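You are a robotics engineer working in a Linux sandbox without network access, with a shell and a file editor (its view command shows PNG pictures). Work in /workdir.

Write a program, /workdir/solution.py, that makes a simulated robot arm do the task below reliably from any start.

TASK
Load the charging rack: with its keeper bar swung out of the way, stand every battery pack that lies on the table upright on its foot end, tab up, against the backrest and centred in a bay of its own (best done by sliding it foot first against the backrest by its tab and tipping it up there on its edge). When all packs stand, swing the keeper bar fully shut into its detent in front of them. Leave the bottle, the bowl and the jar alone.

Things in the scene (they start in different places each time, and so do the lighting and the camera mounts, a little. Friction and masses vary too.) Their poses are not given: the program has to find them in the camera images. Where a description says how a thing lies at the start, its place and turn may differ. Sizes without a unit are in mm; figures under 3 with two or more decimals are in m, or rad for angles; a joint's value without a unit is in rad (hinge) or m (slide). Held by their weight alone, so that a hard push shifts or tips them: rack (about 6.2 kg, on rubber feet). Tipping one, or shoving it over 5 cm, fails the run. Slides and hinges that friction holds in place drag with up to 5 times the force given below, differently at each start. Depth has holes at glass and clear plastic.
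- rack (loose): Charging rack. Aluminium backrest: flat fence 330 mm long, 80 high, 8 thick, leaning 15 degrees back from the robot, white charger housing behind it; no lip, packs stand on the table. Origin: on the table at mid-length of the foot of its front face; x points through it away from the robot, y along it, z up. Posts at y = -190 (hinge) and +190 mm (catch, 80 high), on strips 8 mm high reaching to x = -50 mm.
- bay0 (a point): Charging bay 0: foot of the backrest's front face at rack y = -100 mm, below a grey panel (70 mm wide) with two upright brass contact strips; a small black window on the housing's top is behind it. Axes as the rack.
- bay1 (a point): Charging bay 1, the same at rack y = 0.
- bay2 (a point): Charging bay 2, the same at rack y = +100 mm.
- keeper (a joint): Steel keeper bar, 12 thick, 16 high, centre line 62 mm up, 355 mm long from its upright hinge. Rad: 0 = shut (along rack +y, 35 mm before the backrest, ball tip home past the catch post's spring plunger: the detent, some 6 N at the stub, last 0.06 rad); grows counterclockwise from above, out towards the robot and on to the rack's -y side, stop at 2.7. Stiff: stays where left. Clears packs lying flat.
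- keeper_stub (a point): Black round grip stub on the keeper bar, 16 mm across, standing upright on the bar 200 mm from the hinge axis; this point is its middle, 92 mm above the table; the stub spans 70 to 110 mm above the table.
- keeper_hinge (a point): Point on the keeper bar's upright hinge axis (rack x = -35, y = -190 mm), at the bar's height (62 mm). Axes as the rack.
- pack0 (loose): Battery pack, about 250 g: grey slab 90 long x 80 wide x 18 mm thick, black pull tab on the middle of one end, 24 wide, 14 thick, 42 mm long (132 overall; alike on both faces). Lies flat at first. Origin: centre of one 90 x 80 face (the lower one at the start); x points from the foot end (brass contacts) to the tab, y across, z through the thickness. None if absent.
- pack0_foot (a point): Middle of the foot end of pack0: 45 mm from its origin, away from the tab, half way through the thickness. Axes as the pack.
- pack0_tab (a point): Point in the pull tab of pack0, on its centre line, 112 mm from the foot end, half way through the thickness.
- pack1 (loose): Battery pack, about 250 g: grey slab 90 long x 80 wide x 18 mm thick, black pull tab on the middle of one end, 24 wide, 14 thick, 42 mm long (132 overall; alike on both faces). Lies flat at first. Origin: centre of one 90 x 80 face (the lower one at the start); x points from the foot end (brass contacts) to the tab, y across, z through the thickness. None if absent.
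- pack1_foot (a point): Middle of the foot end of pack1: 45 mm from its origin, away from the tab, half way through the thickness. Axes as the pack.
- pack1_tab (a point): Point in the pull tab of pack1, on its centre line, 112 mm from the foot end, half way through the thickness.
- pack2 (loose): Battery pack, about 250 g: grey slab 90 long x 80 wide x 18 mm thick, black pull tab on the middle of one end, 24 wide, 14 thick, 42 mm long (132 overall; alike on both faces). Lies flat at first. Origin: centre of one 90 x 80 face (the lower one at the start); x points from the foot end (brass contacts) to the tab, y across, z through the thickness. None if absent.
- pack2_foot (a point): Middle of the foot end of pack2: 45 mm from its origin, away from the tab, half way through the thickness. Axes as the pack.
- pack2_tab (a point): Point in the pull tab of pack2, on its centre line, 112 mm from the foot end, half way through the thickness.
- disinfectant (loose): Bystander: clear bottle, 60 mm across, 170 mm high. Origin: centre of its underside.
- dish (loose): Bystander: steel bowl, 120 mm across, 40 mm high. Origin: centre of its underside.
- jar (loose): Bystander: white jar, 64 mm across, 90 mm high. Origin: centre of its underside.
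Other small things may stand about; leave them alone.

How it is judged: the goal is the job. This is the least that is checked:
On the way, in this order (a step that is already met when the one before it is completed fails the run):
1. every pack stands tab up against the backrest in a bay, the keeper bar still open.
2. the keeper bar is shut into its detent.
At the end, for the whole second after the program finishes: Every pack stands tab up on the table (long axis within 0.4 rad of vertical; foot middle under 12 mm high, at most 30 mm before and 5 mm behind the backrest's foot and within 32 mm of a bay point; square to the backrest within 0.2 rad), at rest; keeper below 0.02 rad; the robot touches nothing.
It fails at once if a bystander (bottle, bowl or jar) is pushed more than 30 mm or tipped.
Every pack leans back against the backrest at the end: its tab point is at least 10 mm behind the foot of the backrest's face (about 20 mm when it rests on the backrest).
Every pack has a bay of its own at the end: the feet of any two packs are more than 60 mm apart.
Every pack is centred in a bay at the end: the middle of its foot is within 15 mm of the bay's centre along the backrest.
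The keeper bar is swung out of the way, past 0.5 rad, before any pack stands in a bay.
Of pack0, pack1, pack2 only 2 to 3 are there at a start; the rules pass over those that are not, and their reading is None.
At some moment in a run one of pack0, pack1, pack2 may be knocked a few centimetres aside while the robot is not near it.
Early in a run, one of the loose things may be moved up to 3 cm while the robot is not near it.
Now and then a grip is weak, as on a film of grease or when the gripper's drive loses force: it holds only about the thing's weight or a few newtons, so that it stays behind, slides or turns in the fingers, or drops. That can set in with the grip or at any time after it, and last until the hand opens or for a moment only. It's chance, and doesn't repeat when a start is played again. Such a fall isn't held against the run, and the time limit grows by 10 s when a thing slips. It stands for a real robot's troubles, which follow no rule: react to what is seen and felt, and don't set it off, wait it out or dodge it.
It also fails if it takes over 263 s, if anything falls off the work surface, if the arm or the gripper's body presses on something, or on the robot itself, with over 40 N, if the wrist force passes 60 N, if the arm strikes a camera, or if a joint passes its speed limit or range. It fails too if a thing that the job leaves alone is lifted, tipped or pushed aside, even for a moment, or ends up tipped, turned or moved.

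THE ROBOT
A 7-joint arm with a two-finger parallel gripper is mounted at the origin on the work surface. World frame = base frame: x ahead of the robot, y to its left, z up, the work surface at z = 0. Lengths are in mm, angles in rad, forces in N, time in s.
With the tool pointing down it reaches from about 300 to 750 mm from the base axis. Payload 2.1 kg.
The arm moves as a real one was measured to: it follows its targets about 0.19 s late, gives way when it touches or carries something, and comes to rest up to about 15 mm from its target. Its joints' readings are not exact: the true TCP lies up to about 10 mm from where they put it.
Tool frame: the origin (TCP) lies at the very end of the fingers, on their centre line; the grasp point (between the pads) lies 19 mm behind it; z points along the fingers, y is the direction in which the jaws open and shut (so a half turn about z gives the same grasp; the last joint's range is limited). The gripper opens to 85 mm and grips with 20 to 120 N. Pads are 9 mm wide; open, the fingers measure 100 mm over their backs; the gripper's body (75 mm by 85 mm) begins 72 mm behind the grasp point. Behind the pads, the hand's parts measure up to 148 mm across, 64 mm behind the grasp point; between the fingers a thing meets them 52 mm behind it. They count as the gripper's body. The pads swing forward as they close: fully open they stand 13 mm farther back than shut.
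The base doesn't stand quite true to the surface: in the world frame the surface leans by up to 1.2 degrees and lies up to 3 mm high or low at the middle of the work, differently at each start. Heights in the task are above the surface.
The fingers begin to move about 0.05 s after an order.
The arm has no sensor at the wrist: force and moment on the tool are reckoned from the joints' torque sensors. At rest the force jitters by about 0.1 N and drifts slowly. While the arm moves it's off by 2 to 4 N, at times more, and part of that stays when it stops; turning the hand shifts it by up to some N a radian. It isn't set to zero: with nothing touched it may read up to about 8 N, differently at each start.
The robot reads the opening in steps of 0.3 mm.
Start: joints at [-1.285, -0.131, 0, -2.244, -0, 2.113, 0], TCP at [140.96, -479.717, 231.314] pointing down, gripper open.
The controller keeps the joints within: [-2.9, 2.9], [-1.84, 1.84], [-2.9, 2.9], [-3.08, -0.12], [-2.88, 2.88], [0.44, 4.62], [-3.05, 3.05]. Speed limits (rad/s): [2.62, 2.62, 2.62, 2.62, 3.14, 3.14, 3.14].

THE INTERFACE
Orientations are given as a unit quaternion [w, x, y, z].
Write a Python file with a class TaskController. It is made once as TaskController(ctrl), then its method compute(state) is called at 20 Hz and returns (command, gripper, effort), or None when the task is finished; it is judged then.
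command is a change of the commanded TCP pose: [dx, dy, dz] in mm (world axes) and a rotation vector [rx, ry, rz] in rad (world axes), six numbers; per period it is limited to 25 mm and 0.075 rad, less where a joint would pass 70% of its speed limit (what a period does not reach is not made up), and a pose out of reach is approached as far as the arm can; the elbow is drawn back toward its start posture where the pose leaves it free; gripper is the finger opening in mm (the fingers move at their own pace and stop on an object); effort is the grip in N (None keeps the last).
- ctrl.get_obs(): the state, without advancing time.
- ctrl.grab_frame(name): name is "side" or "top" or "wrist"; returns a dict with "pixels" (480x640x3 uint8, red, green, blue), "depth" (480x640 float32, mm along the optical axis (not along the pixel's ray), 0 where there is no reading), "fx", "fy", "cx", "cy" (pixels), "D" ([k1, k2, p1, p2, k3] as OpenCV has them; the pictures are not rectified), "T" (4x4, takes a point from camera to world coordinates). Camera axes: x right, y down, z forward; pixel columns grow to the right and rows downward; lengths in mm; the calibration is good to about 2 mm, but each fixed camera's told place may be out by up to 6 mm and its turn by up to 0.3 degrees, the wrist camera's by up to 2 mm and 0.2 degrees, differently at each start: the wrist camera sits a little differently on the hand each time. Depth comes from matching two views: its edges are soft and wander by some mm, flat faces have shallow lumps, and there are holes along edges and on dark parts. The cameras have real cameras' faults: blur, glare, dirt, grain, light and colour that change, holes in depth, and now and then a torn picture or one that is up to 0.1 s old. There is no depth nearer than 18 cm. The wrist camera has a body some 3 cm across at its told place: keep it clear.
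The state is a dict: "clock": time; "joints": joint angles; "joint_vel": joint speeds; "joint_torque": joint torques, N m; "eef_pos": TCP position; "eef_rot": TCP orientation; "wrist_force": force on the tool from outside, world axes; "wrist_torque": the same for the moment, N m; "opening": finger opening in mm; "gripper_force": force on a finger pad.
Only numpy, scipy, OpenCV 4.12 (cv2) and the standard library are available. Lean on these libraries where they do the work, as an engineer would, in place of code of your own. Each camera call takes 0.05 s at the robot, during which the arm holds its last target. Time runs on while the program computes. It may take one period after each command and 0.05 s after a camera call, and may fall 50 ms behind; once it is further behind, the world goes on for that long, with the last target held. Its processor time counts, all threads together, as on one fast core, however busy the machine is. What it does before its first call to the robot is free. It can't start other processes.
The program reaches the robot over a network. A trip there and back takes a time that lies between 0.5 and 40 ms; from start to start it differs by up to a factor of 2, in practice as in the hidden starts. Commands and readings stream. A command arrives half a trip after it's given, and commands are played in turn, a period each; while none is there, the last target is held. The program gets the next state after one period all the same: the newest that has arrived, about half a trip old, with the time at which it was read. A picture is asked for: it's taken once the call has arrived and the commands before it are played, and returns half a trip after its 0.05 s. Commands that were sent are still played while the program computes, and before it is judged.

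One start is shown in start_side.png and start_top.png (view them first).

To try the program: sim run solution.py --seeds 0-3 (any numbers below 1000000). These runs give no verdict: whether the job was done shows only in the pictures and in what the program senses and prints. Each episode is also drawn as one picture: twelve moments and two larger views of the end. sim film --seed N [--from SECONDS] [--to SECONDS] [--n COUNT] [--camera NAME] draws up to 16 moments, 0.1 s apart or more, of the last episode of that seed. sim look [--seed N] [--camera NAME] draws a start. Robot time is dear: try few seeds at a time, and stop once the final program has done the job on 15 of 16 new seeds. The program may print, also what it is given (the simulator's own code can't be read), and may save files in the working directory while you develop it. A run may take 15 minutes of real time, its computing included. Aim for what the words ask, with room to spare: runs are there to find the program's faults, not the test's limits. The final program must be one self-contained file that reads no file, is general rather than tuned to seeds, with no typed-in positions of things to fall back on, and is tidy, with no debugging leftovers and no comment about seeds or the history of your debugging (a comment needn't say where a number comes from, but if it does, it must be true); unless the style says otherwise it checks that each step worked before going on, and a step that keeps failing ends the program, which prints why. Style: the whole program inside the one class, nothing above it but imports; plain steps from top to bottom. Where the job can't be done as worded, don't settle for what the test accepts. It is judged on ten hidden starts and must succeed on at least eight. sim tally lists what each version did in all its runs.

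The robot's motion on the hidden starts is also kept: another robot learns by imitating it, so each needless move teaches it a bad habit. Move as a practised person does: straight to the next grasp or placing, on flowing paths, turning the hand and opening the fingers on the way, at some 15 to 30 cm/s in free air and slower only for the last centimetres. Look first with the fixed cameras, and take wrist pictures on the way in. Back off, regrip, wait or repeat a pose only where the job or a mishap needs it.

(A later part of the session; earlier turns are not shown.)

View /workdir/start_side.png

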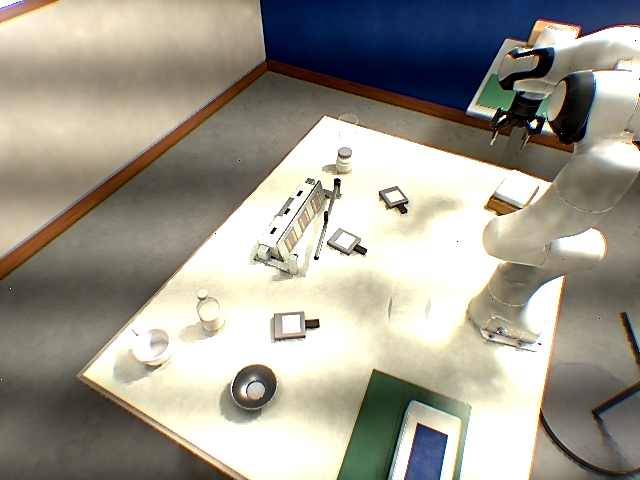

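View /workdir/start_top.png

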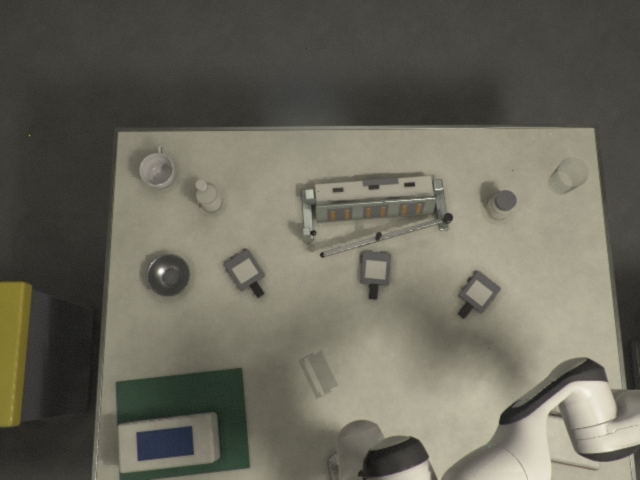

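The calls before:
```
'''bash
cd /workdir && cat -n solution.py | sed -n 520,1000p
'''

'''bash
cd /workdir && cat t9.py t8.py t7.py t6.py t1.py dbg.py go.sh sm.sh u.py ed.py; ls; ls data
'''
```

```text
   520	        legs = np.diff(curves[..., :2], axis=1)
   521	        bending = np.diff(np.unwrap(np.arctan2(legs[..., 1], legs[..., 0])), axis=1) ** 2
   522	        length = np.linalg.norm(legs, axis=2).sum(axis=1)
   523	        best = np.argmin(length + crowding + 60 * bending.sum(axis=1))
   524	        return self.to_world(self.rack, curves[best]), crowding[best]
   525	
   526	    # ------------------------------------------------------------------ moving the arm
   527	
   528	    def start_arm(self):
   529	        forward = Rotation.from_quat(self.state["eef_rot"], scalar_first=True).apply([1, 0, 0])
   530	        self.pose = np.array([*self.state["eef_pos"], np.arctan2(forward[1], forward[0]), 0.0])
   531	        self.sent = self.pose.copy()
   532	        self.bias = np.zeros(5)
   533	        self.trail = deque([[self.state["clock"], *self.pose, *self.bias]], maxlen=12)
   534	        self.force_zero = self.state["wrist_force"].copy()
   535	
   536	    def force(self):
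   537	        return self.state["wrist_force"] - self.force_zero
   538	
   539	    @staticmethod
   540	    def attitude(pose):
   541	        return Rotation.from_euler("ZYX", [pose[3], -pose[4], np.pi])
   542	
   543	    def step(self, pose, soft=None):
   544	        """Command one period. Lasting errors are corrected, except along the soft directions."""
   545	        now = self.state["clock"]
   546	        times, *columns = np.array(self.trail).T
   547	        due, due_bias = np.split(np.array([np.interp(now - self.LAG, times, column) for column in columns]), 2)
   548	        actual = Rotation.from_quat(self.state["eef_rot"], scalar_first=True)
   549	        twist = (self.attitude(due) * actual.inv()).as_rotvec()[2]
   550	        error = np.array([*(due[:3] - self.state["eef_pos"]), twist, 0.0]) - (self.bias - due_bias)
   551	        velocity = (self.pose - due)[:3] / self.LAG
   552	        unsure = velocity / np.hypot(np.linalg.norm(velocity), 90)     # errors of timing lie along the way
   553	        error[:3] -= unsure * (unsure @ error[:3])
   554	        error[:3] *= max(0, 1 - 1.2 / (np.linalg.norm(error[:3]) + 1e-6))   # no hunting against stiction
   555	        if soft is not None:
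   556	            error[:3] -= np.linalg.pinv(np.atleast_2d(soft)) @ np.atleast_2d(soft) @ error[:3]
   557	        if now - times[-1] > 1.5 * self.PERIOD:
   558	            self.trail.append([now - self.PERIOD, *self.pose, *self.bias])
   559	        limit = np.array([40, 40, 20, 0.05, 0])
   560	        self.bias = np.clip(self.bias + self.GAIN * self.PERIOD * error, -limit, limit)
   561	        self.pose = np.array(pose, float)
   562	        self.trail.append([now, *self.pose, *self.bias])
   563	        change = self.pose + self.bias - self.sent
   564	        change[:3] /= max(1, np.linalg.norm(change[:3]) / 24)
   565	        change[3:] /= max(1, np.linalg.norm(change[3:]) / 0.07)
   566	        turn = self.attitude(self.sent + change) * self.attitude(self.sent).inv()
   567	        self.sent = self.sent + change
   568	        yield np.r_[change[:3], turn.as_rotvec()], self.opening, self.effort
   569	
   570	    def absorb_bias(self, axes):
   571	        """Count the correction along some directions as part of the pose."""
   572	        axes = np.atleast_2d(axes)
   573	        part = axes.T @ axes @ self.bias[:3]
   574	        self.pose[:3] += part
   575	        self.bias[:3] -= part
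   576	
   577	    def ahead(self):
   578	        """The direction into the backrest."""
   579	        return np.array([np.cos(self.rack[2]), np.sin(self.rack[2]), 0.0])
   580	
   581	    def push(self, soft):
   582	        """One period of a slow push towards the backrest."""
   583	        yield from self.step(self.pose + [*self.ahead() * self.PUSH_SPEED * self.PERIOD, 0, 0], soft)
   584	
   585	    def pace(self, path, speed, start_speed=0.0, end_speed=0.0):
   586	        """Yield a path's poses period by period with the distance left, slowing for bends and the end."""
   587	        acceleration = 650.0
   588	        legs = np.diff(path, axis=0) * [1, 1, 1, 200, 200]
   589	        lengths = np.linalg.norm(legs, axis=1) + 1e-6
   590	        gone = np.r_[0, np.cumsum(lengths)]
   591	        left = gone[-1] - gone
   592	        bend = np.linalg.norm(np.diff(legs / lengths[:, None], axis=0), axis=1) / lengths[1:]
   593	        speeds = np.minimum(speed, 55 + 2.4 * left)
   594	        speeds[1:-1] = np.minimum(speeds[1:-1], np.sqrt(1.5 * acceleration / (bend + 1e-6)))
   595	        speeds[0], speeds[-1] = start_speed, end_speed
   596	        speeds = np.sqrt((speeds ** 2 + 2 * acceleration * np.abs(gone - gone[:, None])).min(axis=1))
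   597	        times = np.r_[0, np.cumsum(2 * lengths / (speeds[1:] + speeds[:-1]))]
   598	        for time in np.linspace(0, times[-1], int(np.ceil(times[-1] / self.PERIOD)) + 1)[1:]:
   599	            yield np.array([np.interp(time, times, column) for column in path.T]), np.interp(time, times, left)
   600	
   601	    def move(self, points, speed):
   602	        """Follow the Bezier curve of some poses."""
   603	        for pose, _ in self.pace(BPoly(np.array(points)[:, None], [0, 1])(np.linspace(0, 1, 60)), speed):
   604	            yield from self.step(pose)
   605	
   606	    def hold(self, periods, soft=np.eye(3)):
   607	        for _ in range(periods):
   608	            yield from self.step(self.pose, soft)
   609	
   610	    def settle(self, tolerance):
   611	        """Wait until the hand is at its pose, within tolerances forward, across the jaws and upward."""
   612	        for _ in range(24):
   613	            offset = self.to_local(self.pose[[0, 1, 3]], self.state["eef_pos"][:2])
   614	            error = np.abs([*offset, self.state["eef_pos"][2] - self.pose[2]] / np.asarray(tolerance)).max()
   615	            if error < 1:
   616	                break
   617	            yield from self.step(self.pose)
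   618	        return error < 2
   619	
   620	    def arc(self, goal, height):
   621	        """A curve that rises clear of what the fingers are at and comes down on the goal from above."""
   622	        start = self.pose
   623	        above = start[2] - self.table_z(start)
   624	        out = np.array([0.0, 0.0, np.clip(195 - above, 0, 190)])
   625	        if 80 < above < 150 and self.to_local(self.rack, start[:2])[0] > -15:
   626	            out[:2] = -45 * np.array([np.cos(start[3]), np.sin(start[3])])
   627	        up = np.array([0, 0, height])
   628	        share = np.linspace(0, 1, 120)
   629	        if above < 150:
   630	            leave = [start[:3] + 0.45 * out, start[:3] + out]
   631	        else:
   632	            leave = [start[:3] + (goal[:3] + up - start[:3]) * k for k in (0.3, 0.65)]
   633	        points = np.array([start[:3], *leave, goal[:3] + up, goal[:3] + 0.4 * up, goal[:3]])
   634	        turned = self.ease(share, 0.15 if above < 150 else 0.0, 0.75)
   635	        return np.column_stack([BPoly(points[:, None], [0, 1])(share),
   636	                                start[3:] + np.outer(turned, goal[3:] - start[3:])])
   637	
   638	    def travel(self, goal):
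   639	        for pose, _ in self.pace(self.arc(goal, 0.0), self.AIR_SPEED):
   640	            yield from self.step(pose)
   641	        yield from self.settle(8.0)
   642	        yield from self.hold(2)
   643	
   644	    def approach(self, goal, sight, height_matters=True):
   645	        """Fly to a grasp, correcting it with wrist pictures on the way down.
   646	
   647	        Returns the grasp as it was last seen (None if it never was) and whether the hand got there.
   648	        """
   649	        low = goal[2] - self.table_z(goal) < 50
   650	        path = self.arc(goal, 270.0 if low else 220.0)
   651	        distances = [225, 155, 105] if low else [160, 100, 60]
   652	        if low:                                 # a slight lean on the way down keeps the pack in view
   653	            share = np.linspace(0, 1, len(path))
   654	            path[:, 4] += 0.13 * self.ease(share, 0.25, 0.6) * (1 - self.ease(share, 0.76, 0.96))
   655	        aim, shift, seen, misses = goal.copy(), np.zeros(5), False, 0
   656	        rate = np.array([4.0, 4.0, 3.0, 0.04, 0.02])
   657	        for pose, left in self.pace(path, self.AIR_SPEED):
   658	            if left < 0.8 * np.linalg.norm(goal[:3] - path[0, :3]):
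   659	                self.opening = self.OPENING
   660	            while True:
   661	                distance = np.linalg.norm(self.state["eef_pos"] - aim[:3])
   662	                waiting = not seen and left < 75
   663	                if waiting or (distances and max(distance, left + 20) < distances[0]):
   664	                    distances = distances[1:]
   665	                    found = sight(aim)
   666	                    misses += found is None
   667	                    if found is not None:
   668	                        aim, seen = found, True
   669	                    elif not seen and misses > 5:
   670	                        return None, False
   671	                shift += np.clip(0.35 * (aim - goal - shift), -rate, rate)
   672	                yield from self.step(pose + shift)
   673	                to_correct = np.linalg.norm((aim - goal - shift) * [1, 1, 1, 60, 0])
   674	                if (seen or left >= 75) and to_correct < 4 + 0.6 * max(0, left - 30):
   675	                    break
   676	        self.pose = aim.copy()
   677	        return aim, (yield from self.settle([3.0, 5.0, 2.5 if height_matters else 6.0]))
   678	
   679	    # ------------------------------------------------------------------ looking
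   680	
   681	    def survey(self):
   682	        """Bring what is known up to date with the top camera, while the hand is off to the keeper's side."""
   683	        view = self.look("top")
   684	        if view is None:
   685	            return
   686	        if self.standing:
   687	            self.watch_rack(view, self.rack_top)
   688	        else:
   689	            rack = self.fit_rack(view, self.find_rack(view))
   690	            if rack is not None and np.linalg.norm((rack - self.rack_top) * [1, 1, 120]) > 10:
   691	                self.rack, self.rack_top, self.rack_sure, self.aligned = rack.copy(), rack, False, False
   692	        found = self.find_packs(view)
   693	        hidden = [pack for pack in self.lying if np.linalg.norm(pack[:2] - self.pose[:2]) < 220]
   694	        self.lying = self.merge(found, hidden)
   695	        if not self.standing:
   696	            self.count = min(3, max(self.count, len(found)))
   697	            clutter = self.find_clutter(view)
   698	            self.clutter = np.vstack([self.clutter, clutter[np.linalg.norm(clutter[:, :2] - self.pose[:2], axis=1) > 150]])
   699	
   700	    def align_top(self):
   701	        """Shift the top camera's findings so that its rack is the arm's, while both have seen it bare."""
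   702	        if self.rack_sure and not self.standing and not self.aligned:
   703	            shift = np.array([*(self.rack - self.rack_top)[:2], 0])
   704	            self.top_shift = self.top_shift + shift[:2]
   705	            self.rack_top, self.clutter = self.rack_top + shift, self.clutter + shift
   706	            self.lying, self.aligned = [pack + shift for pack in self.lying], True
   707	
   708	    def merge(self, packs, others):
   709	        """Two lists of lying packs as one; where both have the same pack, the first list counts."""
   710	        middles = [self.to_world(pack, [self.MIDDLE, 0]) for pack in packs]
   711	        return packs + [other for other in others
   712	                        if all(np.linalg.norm(self.to_world(other, [self.MIDDLE, 0]) - m) > 65 for m in middles)]
   713	
   714	    def lying_near_rack(self):
   715	        return any(abs(y) < 180 and x > -200 for x, y, _ in (self.to_local(self.rack, pack) for pack in self.lying))
   716	
   717	    def watch_rack(self, view, rack):
   718	        """Raise the alarm if a picture contradicts what is thought to stand in the rack."""
   719	        if view is not None and self.watchful and self.mismatch(view, rack) >= 10:
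   720	            self.alarm, self.rack_sure = True, False
   721	
   722	    def measure_rack(self, view, covered):
   723	        """Correct the rack's place from a wrist picture. Packs may hide the backrest, but then it stays put."""
   724	        rack = view and self.fit_rack(view, self.rack, covered)
   725	        if rack is not None:
   726	            self.rack = rack
   727	        elif view is None or not covered:
   728	            return False
   729	        self.rack_z = view.table @ [*self.to_world(self.rack, [0, self.to_local(self.rack, self.pose[:2])[1]]), 1]
   730	        return True
   731	
   732	    def see_bay(self, side, span=45):
   733	        """The pack that the wrist camera shows standing under the hand, at some rack y, if any."""
   734	        view = self.look("wrist")
   735	        if not self.measure_rack(view, [side] + [pack.y for pack in self.standing]):
   736	            return None
   737	        near = sorted((pack for pack in self.find_standing(view) if abs(pack.y - side) < span),
   738	                      key=lambda pack: abs(pack.y - side))[:1]
   739	        others = [pack for pack in self.standing if abs(pack.y - side) >= span]
   740	        self.standing = sorted(near + others, key=lambda pack: pack.y)
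   741	        return near[0] if near else None
   742	
   743	    def sight_pack(self, aim, camera="wrist"):
   744	        """The grasp of the lying pack nearest to an aim, leaving out the other known packs."""
   745	        view = self.look(camera)
   746	        packs = [pack for pack in self.find_packs(view, near=aim)
   747	                 if all(np.linalg.norm(pack[:2] - other[:2]) > 45 for other in self.lying)]
   748	        if not packs:
   749	            return None
   750	        x, y, yaw = min(packs, key=lambda pack: np.linalg.norm(pack[:2] - aim[:2]))
   751	        return np.array([x, y, view.table @ [x, y, 1] + self.TIP_HEIGHT, aim[3] + self.wrap(yaw - aim[3]), 0.0])
   752	
   753	    def sight_stub(self, aim):
   754	        """The grasp of the stub near an aim. While the rack is empty, the picture also places the rack."""
   755	        view = self.look("wrist")
   756	        if not view:
   757	            return None
   758	        if not self.standing:
   759	            rack = self.fit_rack(view, self.rack)
   760	            if rack is not None:
   761	                self.sightings.append([*rack, view.table @ [*rack[:2], 1]])
   762	                referee = [[*self.rack_top, self.table_z(rack)]] if len(self.sightings) % 2 == 0 else []
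   763	                *self.rack[:], self.rack_z = np.median(self.sightings + referee, axis=0)
   764	                self.rack_sure = True
   765	        points = view.points[(np.abs(view.points[:, 2] - 108) < 12)
   766	                             & (np.linalg.norm(view.points[:, :2] - aim[:2], axis=1) < 60)]
< truncated lines 248-256 >
....keeper)[3:]])
   776	
   777	    def measure_keeper(self, view):
   778	        """The keeper's angle from the direction of its bar alone, which errors of place do not spoil."""
   779	        rough = self.find_keeper(view, self.rack)
   780	        if rough is None:
   781	            return None
   782	        points = view.raised[np.abs(view.raised[:, 2] - 70) < 4]
   783	        across, along = self.to_local([*self.HINGE, rough], self.to_local(self.rack, points[:, :2])).T
   784	        on_bar = (np.abs(across) < 16) & (along > 60) & (along < self.BAR_LENGTH - 25)
   785	        on_bar &= np.abs(along - self.STUB_RADIUS) > 20
   786	        if on_bar.sum() < 50 or np.ptp(along[on_bar]) < 120:
   787	            return None
   788	        return rough - np.arctan(np.polyfit(along[on_bar], across[on_bar], 1)[0])
   789	
   790	    # ------------------------------------------------------------------ reading pictures
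   791	
   792	    def look(self, camera):
   793	        """Take a picture; its points are (x, y, height above the table). None if no table shows."""
   794	        frame = self.ctrl.grab_frame(camera)
   795	        stride = 2 if camera == "wrist" else 1
   796	        if camera not in self.rays:
   797	            rows, columns = np.mgrid[:480:stride, :640:stride].astype(np.float32)
   798	            matrix = np.array([[frame["fx"], 0, frame["cx"]], [0, frame["fy"], frame["cy"]], [0, 0, 1]])
   799	            flat = cv2.undistortPoints(np.dstack([columns, rows]).reshape(-1, 1, 2), matrix, np.asarray(frame["D"]))
   800	            self.rays[camera] = cv2.convertPointsToHomogeneous(flat).reshape(-1, 3)
   801	        pose = np.array(frame["T"], np.float32)
   802	        if camera == "top":
   803	            pose[:2, 3] += self.top_shift
   804	        depth = cv2.medianBlur(np.ascontiguousarray(frame["depth"][::stride, ::stride]), 3).ravel()
   805	        points = (self.rays[camera] * depth[:, None]) @ pose[:3, :3].T + pose[:3, 3]
   806	        x, y, z = points.T
   807	        points = points[(depth > 0) & (x > 200) & (x < 900) & (np.abs(y) < 640) & (z > -50) & (z < 230)]
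   808	        sample = points[::17][points[::17, 2] < 40]
   809	        if len(sample) < 200:
   810	            return None
   811	        basis = np.column_stack([sample[:, :2], np.ones(len(sample))])
   812	        table = np.array([0, 0, np.median(sample[:, 2])])
   813	        for band in (12, 7, 4, 3):
   814	            close = np.abs(basis @ table - sample[:, 2]) < band
   815	            table = np.linalg.lstsq(basis[close], sample[close, 2], rcond=None)[0]
   816	        points[:, 2] -= points[:, :2] @ table[:2] + table[2]
   817	        clear = np.ones((480, 640), np.uint8)
   818	        if camera == "wrist":
   819	            hand = cv2.morphologyEx((frame["depth"][270:] == 0).astype(np.uint8), cv2.MORPH_OPEN, np.ones((7, 7)))
   820	            clear[270:] -= cv2.dilate(hand, np.ones((9, 9)))
   821	        return SimpleNamespace(frame=frame, pose=pose, table=table, points=points, raised=points[points[:, 2] > 9],
   822	                               clear=clear, wrist=camera == "wrist")
   823	
   824	    @staticmethod
   825	    def rectify(view, xy, height):
   826	        """The picture's colours at a grid of points over the table, and which of them are in view."""
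   827	        frame, pose = view.frame, view.pose
   828	        seen = (np.dstack([xy, xy @ view.table[:2] + view.table[2] + height]) - pose[:3, 3]) @ pose[:3, :3]
   829	        flat = seen[..., :2] / np.maximum(seen[..., 2:], 1)
   830	        flat *= 1 + frame["D"][0] * (flat ** 2).sum(axis=2, keepdims=True)
   831	        pixels = (flat * [frame["fx"], frame["fy"]] + [frame["cx"], frame["cy"]]).astype(np.float32)
   832	        colours = cv2.remap(frame["pixels"], pixels, None, cv2.INTER_LINEAR, borderMode=cv2.BORDER_REPLICATE)
   833	        return colours.astype(np.float32), cv2.remap(view.clear, pixels, None, cv2.INTER_NEAREST)
   834	
   835	    def find_rack(self, view):
   836	        """Roughly: the place where a long raised block is surrounded by bare table."""
   837	        cell, origin, shape = 6.0, np.array([200.0, -640.0]), (118, 214)
   838	        cells = np.ravel_multi_index(((view.points[:, :2] - origin) / cell).astype(int).T, shape, mode="clip")
   839	        height = view.points[:, 2]
   840	        votes = ((height > 30) & (height < 100)).astype(float) - (height < 12)
   841	        chart = np.bincount(cells, votes, np.prod(shape)) / np.maximum(1, np.bincount(cells, None, np.prod(shape)))
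   842	        chart = chart.reshape(shape).astype(np.float32)
   843	        grid = self.grid(np.arange(-37, 38) * cell, np.arange(-37, 38) * cell)
   844	        best = (-np.inf, None)
   845	        for yaw in np.arange(-0.5, 0.51, 0.0625):
   846	            x, y = np.moveaxis(self.to_local([0, 0, yaw], grid), -1, 0)
   847	            model = ((x > 6) & (x < 88) & (np.abs(y) < 165)).astype(np.float32)
   848	            model -= (x > -30) & (x < 0) & (np.abs(y) < 165)
   849	            model -= (x > -10) & (x < 40) & (np.abs(y) > 170) & (np.abs(y) < 210)
   850	            _, score, _, (column, row) = cv2.minMaxLoc(cv2.filter2D(chart, -1, model, borderType=cv2.BORDER_CONSTANT))
   851	            if score > best[0]:
   852	                best = (score, np.array([*(origin + cell * np.array([row + 0.5, column + 0.5])), yaw]))
   853	        return best[1]
   854	
   855	    def fit_rack(self, view, guess, covered=()):
   856	        """Exactly: the backrest's face from depth, the place along it from the brass strips."""
   857	        rack, slope = guess.copy(), np.tan(self.BACK_LEAN)
   858	        face = view.raised[(view.raised[:, 2] > 22) & (view.raised[:, 2] < 46)]
   859	        local = self.to_local(rack, face[:, :2])
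   860	        depth, side = local[:, 0] - slope * face[:, 2], local[:, 1]
   861	        keep = (np.abs(depth) < 45) & (np.abs(side) < 160)
   862	        for y in covered:
   863	            keep &= np.abs(side - y) > 46
   864	        depth, side = depth[keep], side[keep]
   865	        if len(depth) < 60:
   866	            return None
   867	        line, most = None, 0
   868	        for turn in np.arange(-0.12, 0.121, 0.02):
   869	            counts = np.convolve(np.histogram(depth - turn * side, np.arange(-45, 46, 2))[0], [1, 1, 1], "same")
   870	            behind = np.flatnonzero(counts > 0.3 * counts.max())[-1]
   871	            peak = max(0, behind - 3) + np.argmax(counts[max(0, behind - 3):behind + 1])
   872	            if counts[peak] > most:
   873	                line, most = [turn, -44.0 + 2 * peak], counts[peak]
   874	        for band in (6, 5, 4):
   875	            close = np.abs(depth - np.polyval(line, side)) < band
   876	            if close.sum() < 40 or np.ptp(side[close]) < 80:
   877	                return None
   878	            line = np.polyfit(side[close], depth[close], 1)
   879	        rack = self.to_world(rack, [line[1], 0, -np.arctan(line[0])])
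   880	
   881	        heights, sides = np.arange(22.0, 58.0, 3), np.arange(-220.0, 221.0)
   882	        colours, clear = self.rectify(view, self.to_world(rack, self.grid(heights * slope, sides)), heights[:, None])
   883	        warmth = (colours[..., 0] - colours[..., 2]) / (colours.sum(axis=2) + 30)
   884	        profile = np.where(clear.sum(axis=0) >= 4, (warmth * clear).sum(axis=0) / np.maximum(1, clear.sum(axis=0)), np.nan)
   885	        profile = np.convolve(profile, np.ones(7) / 7, "same")
   886	        ridges = np.nan_to_num(profile - np.maximum(np.roll(profile, 11), np.roll(profile, -11))).clip(0, 0.4)
   887	        shifts = np.arange(-45, 46)
   888	        strips = ridges[220 + shifts[:, None] + [int(bay) + side for bay in self.BAYS for side in (-20, 20)]]
   889	        score = np.sqrt(strips).sum(axis=1) - np.abs(shifts) / 150
   890	        best = np.argmax(score)
   891	        if (strips[best] > 0.035).sum() < 2:
   892	            return None
   893	        peak = (score > 0.9 * score[best]) & (np.abs(shifts - shifts[best]) < 8)
   894	        return self.to_world(rack, [0, shifts[peak].mean(), 0])
   895	
   896	    def find_keeper(self, view, rack):
   897	        points = view.raised[np.abs(view.raised[:, 2] - 66) < 14]
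   898	        angle, radius = self.polar(rack, points)
   899	        keep = (radius > 70) & (radius < self.BAR_LENGTH - 15) & (radius * np.sin(angle) > -14) & (angle < 2.8)
   900	        angle, radius = angle[keep], radius[keep]
   901	        if len(angle) < 40:
   902	            return None
   903	        rings = np.histogram2d(angle, radius, [np.arange(-0.1, 2.85, 0.04), np.arange(70, 350, 10)])[0] > 0
   904	        best = -0.08 + 0.04 * np.argmax(rings.sum(axis=1))
   905	        if rings.sum(axis=1).max() < 10:
   906	            return None
   907	        for band in (18, 12, 10):
   908	            close = np.abs(angle - best) * radius < band
   909	            best = np.average(angle[close], weights=radius[close] ** 2)
   910	        return float(best)
   911	
   912	    def pack_model(self, xy, labelled=True):
   913	        """Brightness of a pack's face about its grip point, with masks of the whole and of its label."""
   914	        along, across = xy[..., 0] + 132 - self.REACH, np.abs(xy[..., 1])
   915	
   916	        def box(start, end, half, grow=0):
   917	            return (along > start - grow) & (along < end + grow) & (across < half + grow)
   918	
   919	        shade = np.ones(along.shape, np.float32)
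   920	        shade[box(0, 42, 12)] = 0.2
   921	        shade[box(42, 132, 40)] = 0.55
   922	        shade[box(57.5, 107.5, 28)] = 1.1 if labelled else 0.55
   923	        whole = box(0, 42, 12, 8) | box(42, 132, 40, 5)
   924	        return shade, whole.astype(np.uint8), box(57.5, 107.5, 28, 7).astype(np.uint8)
   925	
   926	    def pack_pattern(self, yaw):
   927	        """The pack's brightness as a correlation kernel, with no mean and of unit length."""
   928	        offsets = np.arange(-20, 21) * self.CELL
   929	        shade, mask, _ = self.pack_model(self.to_local([0, 0, yaw], self.grid(offsets, offsets)) + [self.MIDDLE, 0])
   930	        pattern = (shade - shade[mask > 0].mean()) * mask
   931	        return pattern / np.linalg.norm(pattern)
   932	
   933	    def find_packs(self, view, near=None):
   934	        """Places of the lying packs, in the whole work area or about a hand pose."""
   935	        if view is None:
   936	            return []
   937	        cell, middle = self.CELL, self.MIDDLE
   938	        if near is None:
   939	            xs, ys = np.arange(200, 850, cell), np.arange(-620, 620, cell)
   940	        else:
   941	            centre = self.to_world([near[0], near[1], near[3]], [middle, 0])
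   942	            xs, ys = (np.arange(c - 184, c + 184, cell) for c in centre)
   943	        colours, clear = self.rectify(view, self.grid(xs, ys), self.THICK)
   944	        grey = colours.mean(axis=2)
   945	        if not clear.any():
   946	            return []
   947	        grey = cv2.GaussianBlur(np.where(clear, grey, np.median(grey[clear > 0])), (0, 0), 0.7)
   948	        spread = cv2.blur(grey ** 2, (29, 29)) - cv2.blur(grey, (29, 29)) ** 2
   949	        scores = np.array([cv2.matchTemplate(grey, pattern, cv2.TM_CCORR) for pattern in self.patterns])
   950	        best = scores.max(axis=0) * (clear / (29 * np.sqrt(spread + 9)))[20:-20, 20:-20].astype(np.float32)
   951	        packs = []
   952	        for _ in range(9 if near is None else 3):
   953	            _, score, _, (column, row) = cv2.minMaxLoc(best)
   954	            if score < 0.25:
   955	                break
   956	            cv2.circle(best, (column, row), 16, 0, -1)
   957	            place = [xs[row + 20], ys[column + 20], self.yaws[np.argmax(scores[:, row, column])]]
   958	            guess = self.to_world(place, [-middle, 0, 0])
   959	            pack = self.fit_pack(view, guess, labelled=True)
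   960	            if pack is None and view.wrist and self.flatness(view, guess) > 0.85:
   961	                pack = self.fit_pack(view, guess, labelled=False)
   962	            if pack is not None and all(np.linalg.norm(pack[:2] - other[:2]) > 20 for other in packs):
   963	                packs.append(pack)
   964	        return packs
   965	
   966	    def fit_pack(self, view, pack, labelled):
   967	        """Align the pack's pattern with the picture; None unless both pattern and height agree."""
   968	        if self.flatness(view, pack) < 0.3:
   969	            return None
   970	        cell, origin = 1.5, np.array([self.REACH - 148, -54.0])
   971	        grid = self.grid(origin[0] + cell * np.arange(110), origin[1] + cell * np.arange(73))
   972	        shade, whole, label = self.pack_model(grid, labelled)
   973	        tab = shade < 0.3
   974	        fine = label if view.wrist and labelled else whole      # the label is free of shadows and side faces
   975	        for blur, mask in ((7, whole), (3, fine), (3, fine)):
   976	            colours, clear = self.rectify(view, self.to_world(pack, grid), self.THICK)
   977	            shown = [clear[part > 0].mean() for part in (tab, label)]
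   978	            if shown[0] < 0.6 or shown[1] < (0.35 if labelled else 0.9):
   979	                return None
   980	            try:
   981	                score, warp = cv2.findTransformECC(
   982	                    shade, colours.mean(axis=2), np.eye(2, 3, dtype=np.float32), cv2.MOTION_EUCLIDEAN,
   983	                    (cv2.TERM_CRITERIA_COUNT | cv2.TERM_CRITERIA_EPS, 20, 3e-4), mask & clear, blur)
   984	            except cv2.error:
   985	                return None
   986	            if score < 0.5:
   987	                return None
   988	            moved = origin + cell * (warp @ [*(-origin / cell)[::-1], 1])[::-1]
   989	            pack = self.to_world(pack, [*moved, -np.arctan2(warp[1, 0], warp[0, 0])])
   990	        before_rack = self.to_local(self.rack, self.to_world(pack, [self.MIDDLE, 0]))[0] < -20
   991	        dark_tab = colours[tab & (clear > 0)].mean() < 0.85 * np.median(colours[(shade == 1) & (clear > 0)])
   992	        return pack if before_rack and dark_tab and score > 0.7 and score + self.flatness(view, pack) > 1.5 else None
   993	
   994	    def flatness(self, view, pack):
   995	        """The share of the depth readings on a supposed pack that have a lying pack's height."""
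   996	        centre = self.to_world(pack, [self.REACH - 45, 0])
   997	        close = (np.abs(view.points[:, 0] - centre[0]) < 60) & (np.abs(view.points[:, 1] - centre[1]) < 60)
   998	        along, across = self.to_local(pack, view.points[close, :2]).T
   999	        heights = view.points[close, 2][(np.abs(along - self.REACH + 45) < 40) & (np.abs(across) < 35)]
  1000	        heights = heights[np.abs(heights - 62) > 16]            # the keeper bar may pass over the pack
```

```text
from u import *
import sys
s=open('solution.py').read()
s=s.replace("            if shown[0] < 0.6","            LOG.append(('shown',np.round(shown,2).tolist()))\n            if shown[0] < 0.6").replace("            if score < 0.5:","            LOG.append(round(score,2))\n            if score < 0.5:").replace("        return pack if before_rack","        LOG.append(('dark',bool(dark_tab),round(self.flatness(view,pack),2)))\n        return pack if before_rack").replace("            guess = self.to_world(place","            LOG.append(('cand',round(score,2),np.round(self.to_local(near[[0,1,3]],self.to_world(place,[-middle,0,0])),1).tolist()))\n            guess = self.to_world(place")
d={'LOG':[]};exec(s,d);TC=d['TaskController'];I=[];tot=0
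for seed in map(int,sys.argv[1:]):
    L,Fr=run(seed)
    for i,(n,t,tag,f) in enumerate(Fr):
        if n=='wrist' and tag=='approach':
            g=next((l for l in L if l['clock']>t and l['tag']=='grip'),None)
            if g is None or g['clock']-t>2.6 or g['pose'][2]>30: continue
            c=TC(C(f));c.rack=g['rack'];d['LOG'].clear();tot+=1
            if c.sight_pack(g['pose']) is None:
                print(seed,i,str(d['LOG'])[:230]);im=f['pixels'][::2,::2,::-1].copy();cv2.putText(im,f'{seed}/{i}',(5,20),0,.7,(0,0,255),2);I.append(im)
print(len(I),'of',tot)
while len(I)%6:I.append(I[0]*0)
cv2.imwrite('m.png',np.vstack([np.hstack(I[k:k+6]) for k in range(0,len(I),6)]))
from u import *
from solution import TaskController as TC
for seed,ids,aim in((14,(5,6,7),[341,-334,5,-.38,0]),(15,(11,12,13,14,15,16),[424,343,5,1.27,0]),(15,(6,),[440,-62,0,.07,0])):
    L,Fr=run(seed)
    for i in ids:
        c=TC(C(Fr[i][3]));c.rack=L[-1]['rack'];print(seed,i,c.sight_pack(np.array(aim,float)))
for seed in range(16):
    L,Fr=run(seed);c=TC(C());it=iter([f for n,t,tag,f in Fr if n!='wrist']);side=[f for n,t,g,f in Fr if n=='side']
    c.ctrl.grab_frame=lambda n:Fr[0][3] if n=='top' or not side else side[0];c.state=L[0];c.start_arm();c.first_survey()
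    g=next(l for l in L if l['tag']=='grip');r=c.rack.copy();r[:2]+=(g['pose']-c.stub_pose(c.keeper))[:2]
    print(seed,len(c.lying),'k',round(c.keeper,2),'stub-derived minus final',c.to_local(L[-1]['rack'],r),'wrist-derived',c.to_local(L[-1]['rack'],g['rack']))
from u import *
import sys,time,importlib.util
def mk(edits):
    s=open('solution.py').read()
    for a,b in edits: assert a in s,a; s=s.replace(a,b)
    d={};exec(s,d);return d['TaskController']
cases=[]
for seed in range(10):
    L,Fr=run(seed)
    for i,(n,t,tag,f) in enumerate(Fr):
        if n=='wrist' and tag=='approach':
            g=next((l for l in L if l['clock']>t and l['tag']=='grip'),None)
            if g is None or g['clock']-t>2.6 or g['pose'][2]>30: continue
            cases.append((seed,i,f,g))
P="for blur, mask in ((7, whole), (3, label if view.wrist and labelled else whole)):"
V={'base':[]}
for name,ed in V.items():
    TC=mk(ed);c=TC(C());rng=np.random.default_rng(0);E=[];none=0;bad=[];T=time.process_time()
    for seed,i,f,g in cases:
        c.ctrl.f=f;c.rays={};c.rack=g['rack'];v=c.look('wrist');c.look0=v;R=[]
        for k in range(4):
            P_=c.find_packs(v,near=g['pose']+np.r_[rng.uniform(-8,8,2),0,0,0]);P_=[c.to_local(g['pose'][[0,1,3]],p) for p in P_];P_=[p for p in P_ if np.hypot(*p[:2])<45]
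            if P_:R.append(P_[0])
            else:none+=1
        if R:
            e=np.ptp(R,axis=0);E.append(e)
            if e[0]>1.5:bad.append((seed,i,np.array(R)[:,0].round(0).tolist()))
    print(name,len(cases),'none',none,np.mean(E,0),np.max(E,0),round(time.process_time()-T),bad)
from u import *
from solution import TaskController as TC
import sys,itertools
I=[];W=[]
for seed in range(10):
    L,Fr=run(seed);groups=[];last=-9
    for i,(n,t,tag,f) in enumerate(Fr):
        if n=='wrist' and tag=='approach':
            g=next((l for l in L if l['clock']>t and l['tag']=='grip'),None)
            if g is None or g['clock']-t>2.6 or g['pose'][2]>30: continue
            if not groups or groups[-1][0] is not g: groups.append((g,[]))
            groups[-1][1].append(i)
    for g,ids in groups:
        out=[]
        for i in ids:
            c=TC(C(Fr[i][3]));c.rack=g['rack'];r=c.sight_pack(g['pose'])
            out.append(None if r is None else c.to_local(g['pose'][[0,1,3]],r[[0,1,3]]).round(2))
            if r is not None and (seed,i) in((5,17),(5,18),(9,20),(2,18),(9,21),(9,19)):
                col,cl=c.rectify(c.look('wrist'),c.to_world(r[[0,1,3]],c.grid(np.arange(-24,140,.4),np.arange(-54,54,.4))),18)
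                im=np.clip(col[...,::-1]*1.5,0,255).astype(np.uint8);im[cl==0,2]=160
                cv2.rectangle(im,(int(26/.4),int((24+49.5)/.4)),(int(82/.4),int((24+99.5)/.4)),(0,255,0));I.append(im)
        ok=[o for o in out if o is not None];sp=np.ptp([o[0] for o in ok]);W.append(sp)
        if sp>3 or out[-1] is None: print(seed,ids,[None if o is None else o.tolist() for o in out])
print(len(W),np.mean(W),max(W));cv2.imwrite('m.png',np.hstack(I))
from u import *
import time,sys
from solution import TaskController as TC
cv2.setNumThreads(1)
class C:
    def __init__(s,d): s.d=d
    def grab_frame(s,n): return s.d[n]
I=[]
for i in range(12):
    d=load(i);c=TC(C(d));c.state=d['st'];c.start_arm()
    t=time.process_time();c.first_survey();t1=time.process_time()-t
    t=time.process_time();ch=c.choose_pack();t2=time.process_time()-t
    print(i,c.rack,round(c.keeper,3),'goal',round(c.keeper_goal(),2),np.round(c.lying,2).tolist(),ch,round(t1,2),round(t2,3))
    v=c.look('side');g=c.find_rack(v);r=c.fit_rack(v,g);print('   side',g,r,r is not None and c.find_keeper(v,r),np.round(c.find_packs(v),1).tolist())
    im=ortho(d['top'],c.table,18)[...,::-1].copy();im=np.clip(im*(170/np.median(im)),0,255).astype(np.uint8)
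    px=lambda p:np.stack([(600-np.asarray(p)[...,1])/2,(850-np.asarray(p)[...,0])/2],-1).astype(np.int32)
    for p in px(c.clutter): cv2.circle(im,tuple(map(int,p)),0,(255,0,0))
    cv2.polylines(im,[px(c.to_world(c.rack,[[0,-165],[0,165]])),px([c.stub_pose(c.keeper_goal())[:2],c.to_world(c.rack,c.HINGE)])],0,(0,0,255))
    from types import SimpleNamespace as S
    k=0
    while c.lying:
        j,b=c.choose_pack();p=c.lying.pop(j);pl,cr=c.plan_slide(p,b,c.lying);c.standing.append(S(x=-9,y=b,yaw=0,lean=.26));c.pose[:2]=c.to_world(c.rack,[0,b])
        col=[(0,160,0),(0,160,255),(255,0,255)][k];k+=1
        for q in pl[::6]: cv2.polylines(im,[px(c.to_world(q,[[26,-40],[116,-40],[116,40],[26,40]]))],1,col)
        cv2.polylines(im,[px(pl[:,:2])],0,col,2)
    I.append(im)
cv2.imwrite('m.png',np.vstack([np.hstack(I[k:k+3]) for k in range(0,12,3)]))
L,F=pickle.load(open('data/ex.pkl','rb'))
c=TC(C(load(3)));c.state=d['st'];c.start_arm();c.first_survey();print(c.rack,c.stub_pose(c.keeper));r0=c.rack.copy()
for k in 'abcde':
    c.ctrl.d=F[k];t=time.process_time();v=c.look('wrist');t1=time.process_time()
    print(k,c.sight_pack(np.array([445,-368,0,0,0.])),round(t1-t,3),round(time.process_time()-t1,3),c.fit_rack(v,r0),c.sight_stub(c.stub_pose(c.keeper)))

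import pickle, time, os
_Base = TaskController
class TaskController(_Base):
    TMAX=120
    def __init__(s, ctrl):
        class W:
            def grab_frame(w, n):
                f = ctrl.grab_frame(n); s.frames.append((n, s.state['clock'], s.tag, f)); return f
        s.frames=[]; s.log=[]; s.tag=''; s.id=time.time_ns()%10**9
        super().__init__(W())
        np.set_printoptions(precision=2,suppress=True,linewidth=200)
        def gen(n):
            f=getattr(s,n)
            def g(*a,**k):
                old=s.tag; s.tag=n; t0=s.state['clock']
                r=yield from f(*a,**k)
                s.tag=old
                if n=='inspect_rack': print('      rack',s.rack,np.round(s.lying,1).tolist(),[np.round([p.x,p.y,p.yaw,p.lean],2).tolist() for p in s.standing])
                print(f"{t0:5.1f}-{s.state['clock']:5.1f} {n} -> {r} err{s.state['eef_pos']-s.pose[:3]} F{s.force()} op{s.state['opening']:.0f} k{s.keeper:.3f}")
                return r
            setattr(s,n,g)
        def fn(n):
            f=getattr(s,n)
            def g(*a,**k):
                t=time.process_time(); r=f(*a,**k); t=time.process_time()-t
                x=''; rr=None
                if n in('see_bay','survey','first_survey'): x=f"rack{s.rack} z{s.rack_z:.1f} sure{s.rack_sure} ly{np.round(s.lying,1).tolist()} st{[np.round([p.x,p.y,p.yaw,p.lean],2).tolist() for p in s.standing]}"
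                if n.startswith('sight'): x=f"h{s.state['eef_pos'][2]-a[0][2]:.0f}"+(f" rack{s.rack} {s.rack_sure}" if 'stub' in n else '')
                print(f"   {s.state['clock']:5.1f} {n} [{len(s.frames)-1}] {t*1000:.0f}ms -> {r if n!='see_bay' else r is not None} {x}")
                return r
            setattr(s,n,g)
        for n in 'approach grip swing press_home slide push_home tip_up release inspect_rack search_packs straighten'.split(): gen(n)
        for n in 'first_survey survey see_bay sight_pack sight_stub measure_keeper mismatch'.split(): fn(n)
    def compute(s, st):
        try: r=super().compute(st) if st['clock']<s.TMAX else None
        except Exception:
            import traceback; print(traceback.format_exc()); r=None
        s.log.append(dict(st,pose=s.pose.copy(),sent=s.sent.copy(),tag=s.tag,rack=None if s.rack is None else s.rack.copy(),F=s.force(),op=s.opening))
        if r is None:
            for *_,f in s.frames[:90]:
                f['pixels']=cv2.imencode('.jpg',f['pixels'],[1,97,cv2.IMWRITE_JPEG_SAMPLING_FACTOR,cv2.IMWRITE_JPEG_SAMPLING_FACTOR_444])[1]; f['depth']=cv2.imencode('.png',np.clip(f['depth']*8,0,65535).astype(np.uint16))[1]
            pickle.dump((s.log,s.frames[:90]),open(f'/workdir/data/r_{s.id}.pkl','wb')); print('LOG',s.id)
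        return r
#!/bin/bash
# usage: go.sh seeds [extra.py]
cd /workdir; cat solution.py dbg.py $2 > dev.py; sim run dev.py --seeds $1 > last.txt 2>&1
python3 - <<'P'
import re,os
seed=None
for l in open('/workdir/last.txt'):
    m=re.match(r'seed (\d+):',l)
    if m: seed=m[1]
    m=re.search(r'LOG (\d+)',l)
    if m: os.rename(f'/workdir/data/r_{m[1]}.pkl',f'/workdir/data/run{seed}.pkl')
P
cat last.txt >> all.txt
grep -E "^seed .*(ran|stop|fail)|peaks|could not|Done|Stopped|Traceback|Error|  rack |measure_keeper|None h|False err|push_home -> None|No other|mismatch.*-> ([89]|[0-9][0-9])" ${1:-last.txt} | sed 's/(forces smoothed.*limit)//' | cut -c1-220
import pickle,numpy as np,cv2
from scipy.spatial.transform import Rotation as Rot
np.set_printoptions(precision=3,suppress=True,linewidth=160)
def load(i): return pickle.load(open(f'/workdir/data/s{i}.pkl','rb'))
def cloud(f):
    v,u=np.mgrid[:480,:640]
    K=np.array([[f['fx'],0,f['cx']],[0,f['fy'],f['cy']],[0,0,1]])
    n=cv2.undistortPoints(np.stack([u,v],-1).reshape(-1,1,2).astype(np.float32),K,f['D']).reshape(480,640,2)
    d=f['depth'][...,None]
    P=np.concatenate([n*d,d],-1)@f['T'][:3,:3].T+f['T'][:3,3]
    P[f['depth']==0]=np.nan
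    return P
def plane(P):
    Q=P[(P[...,0]>200)&(P[...,0]<750)&(abs(P[...,1])<450)&(abs(P[...,2])<40)]
    A=np.c_[Q[:,:2],np.ones(len(Q))];m=np.ones(len(Q),bool)
    for t in (10,6,4,3,3):
        c=np.linalg.lstsq(A[m],Q[m,2],rcond=None)[0]; m=abs(A@c-Q[:,2])<t
    return c,np.std((A@c-Q[:,2])[m])
def hcol(h,lo=-10,hi=110):
    im=cv2.applyColorMap(np.clip((np.nan_to_num(h)-lo)/(hi-lo)*255,0,255).astype(np.uint8),cv2.COLORMAP_TURBO); im[np.isnan(h)]=0; return im
def proj(f,P):
    c=(P-f['T'][:3,3])@f['T'][:3,:3]; n=c[...,:2]/c[...,2:]; n=n*(1+f['D'][0]*(n**2).sum(-1,keepdims=True))
    return (n*[f['fx'],f['fy']]+[f['cx'],f['cy']]).astype(np.float32)
def ortho(f,c,h,xr=(850,100),yr=(600,-600),s=2):
    x,y=np.meshgrid(np.arange(xr[0],xr[1],-s),np.arange(yr[0],yr[1],-s),indexing='ij')
    uv=proj(f,np.stack([x,y,c[0]*x+c[1]*y+c[2]+h],-1))
    return cv2.remap(f['pixels'],uv,None,cv2.INTER_CUBIC)
def run(n):
    L,Fr=pickle.load(open(f'/workdir/data/run{n}.pkl','rb'))
    for *_,f in Fr:
        if f['pixels'].ndim<3: f['pixels']=cv2.imdecode(f['pixels'],1); f['depth']=cv2.imdecode(f['depth'],-1).astype(np.float32)/8
    return L,Fr
class C:
    def __init__(s,f=None): s.f=f
    def grab_frame(s,n): return s.f
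def rep(a,b,f='/workdir/solution.py'):
    s=open(f).read(); assert s.count(a)==1,(s.count(a),a); open(f,'w').write(s.replace(a,b))
def between(a,b,new,f='/workdir/solution.py'):
    s=open(f).read(); assert s.count(a)==1,(s.count(a),a); i=s.index(a); j=s.index(b,i); open(f,'w').write(s[:i]+new+s[j:])
all.txt
data
dbg.py
dev.py
ed.py
ends.py
ex.py
fit.py
fr.py
go.sh
grab.py
idn.py
inj.py
last.txt
m.png
m2.png
pics
short.py
sm.sh
solution.py
start_side.png
start_top.png
t1.py
t2.py
t3.py
t4.py
t5.py
t6.py
t7.py
t8.py
t9.py
tr.py
u.py
ex.pkl
run0.pkl
run1.pkl
run10.pkl
run11.pkl
run12.pkl
run13.pkl
run14.pkl
run15.pkl
run2.pkl
run3.pkl
run4.pkl
run5.pkl
run6.pkl
run7.pkl
run8.pkl
run9.pkl
s0.pkl
s1.pkl
s10.pkl
s11.pkl
s2.pkl
s3.pkl
s4.pkl
s5.pkl
s6.pkl
s7.pkl
s8.pkl
s9.pkl
```

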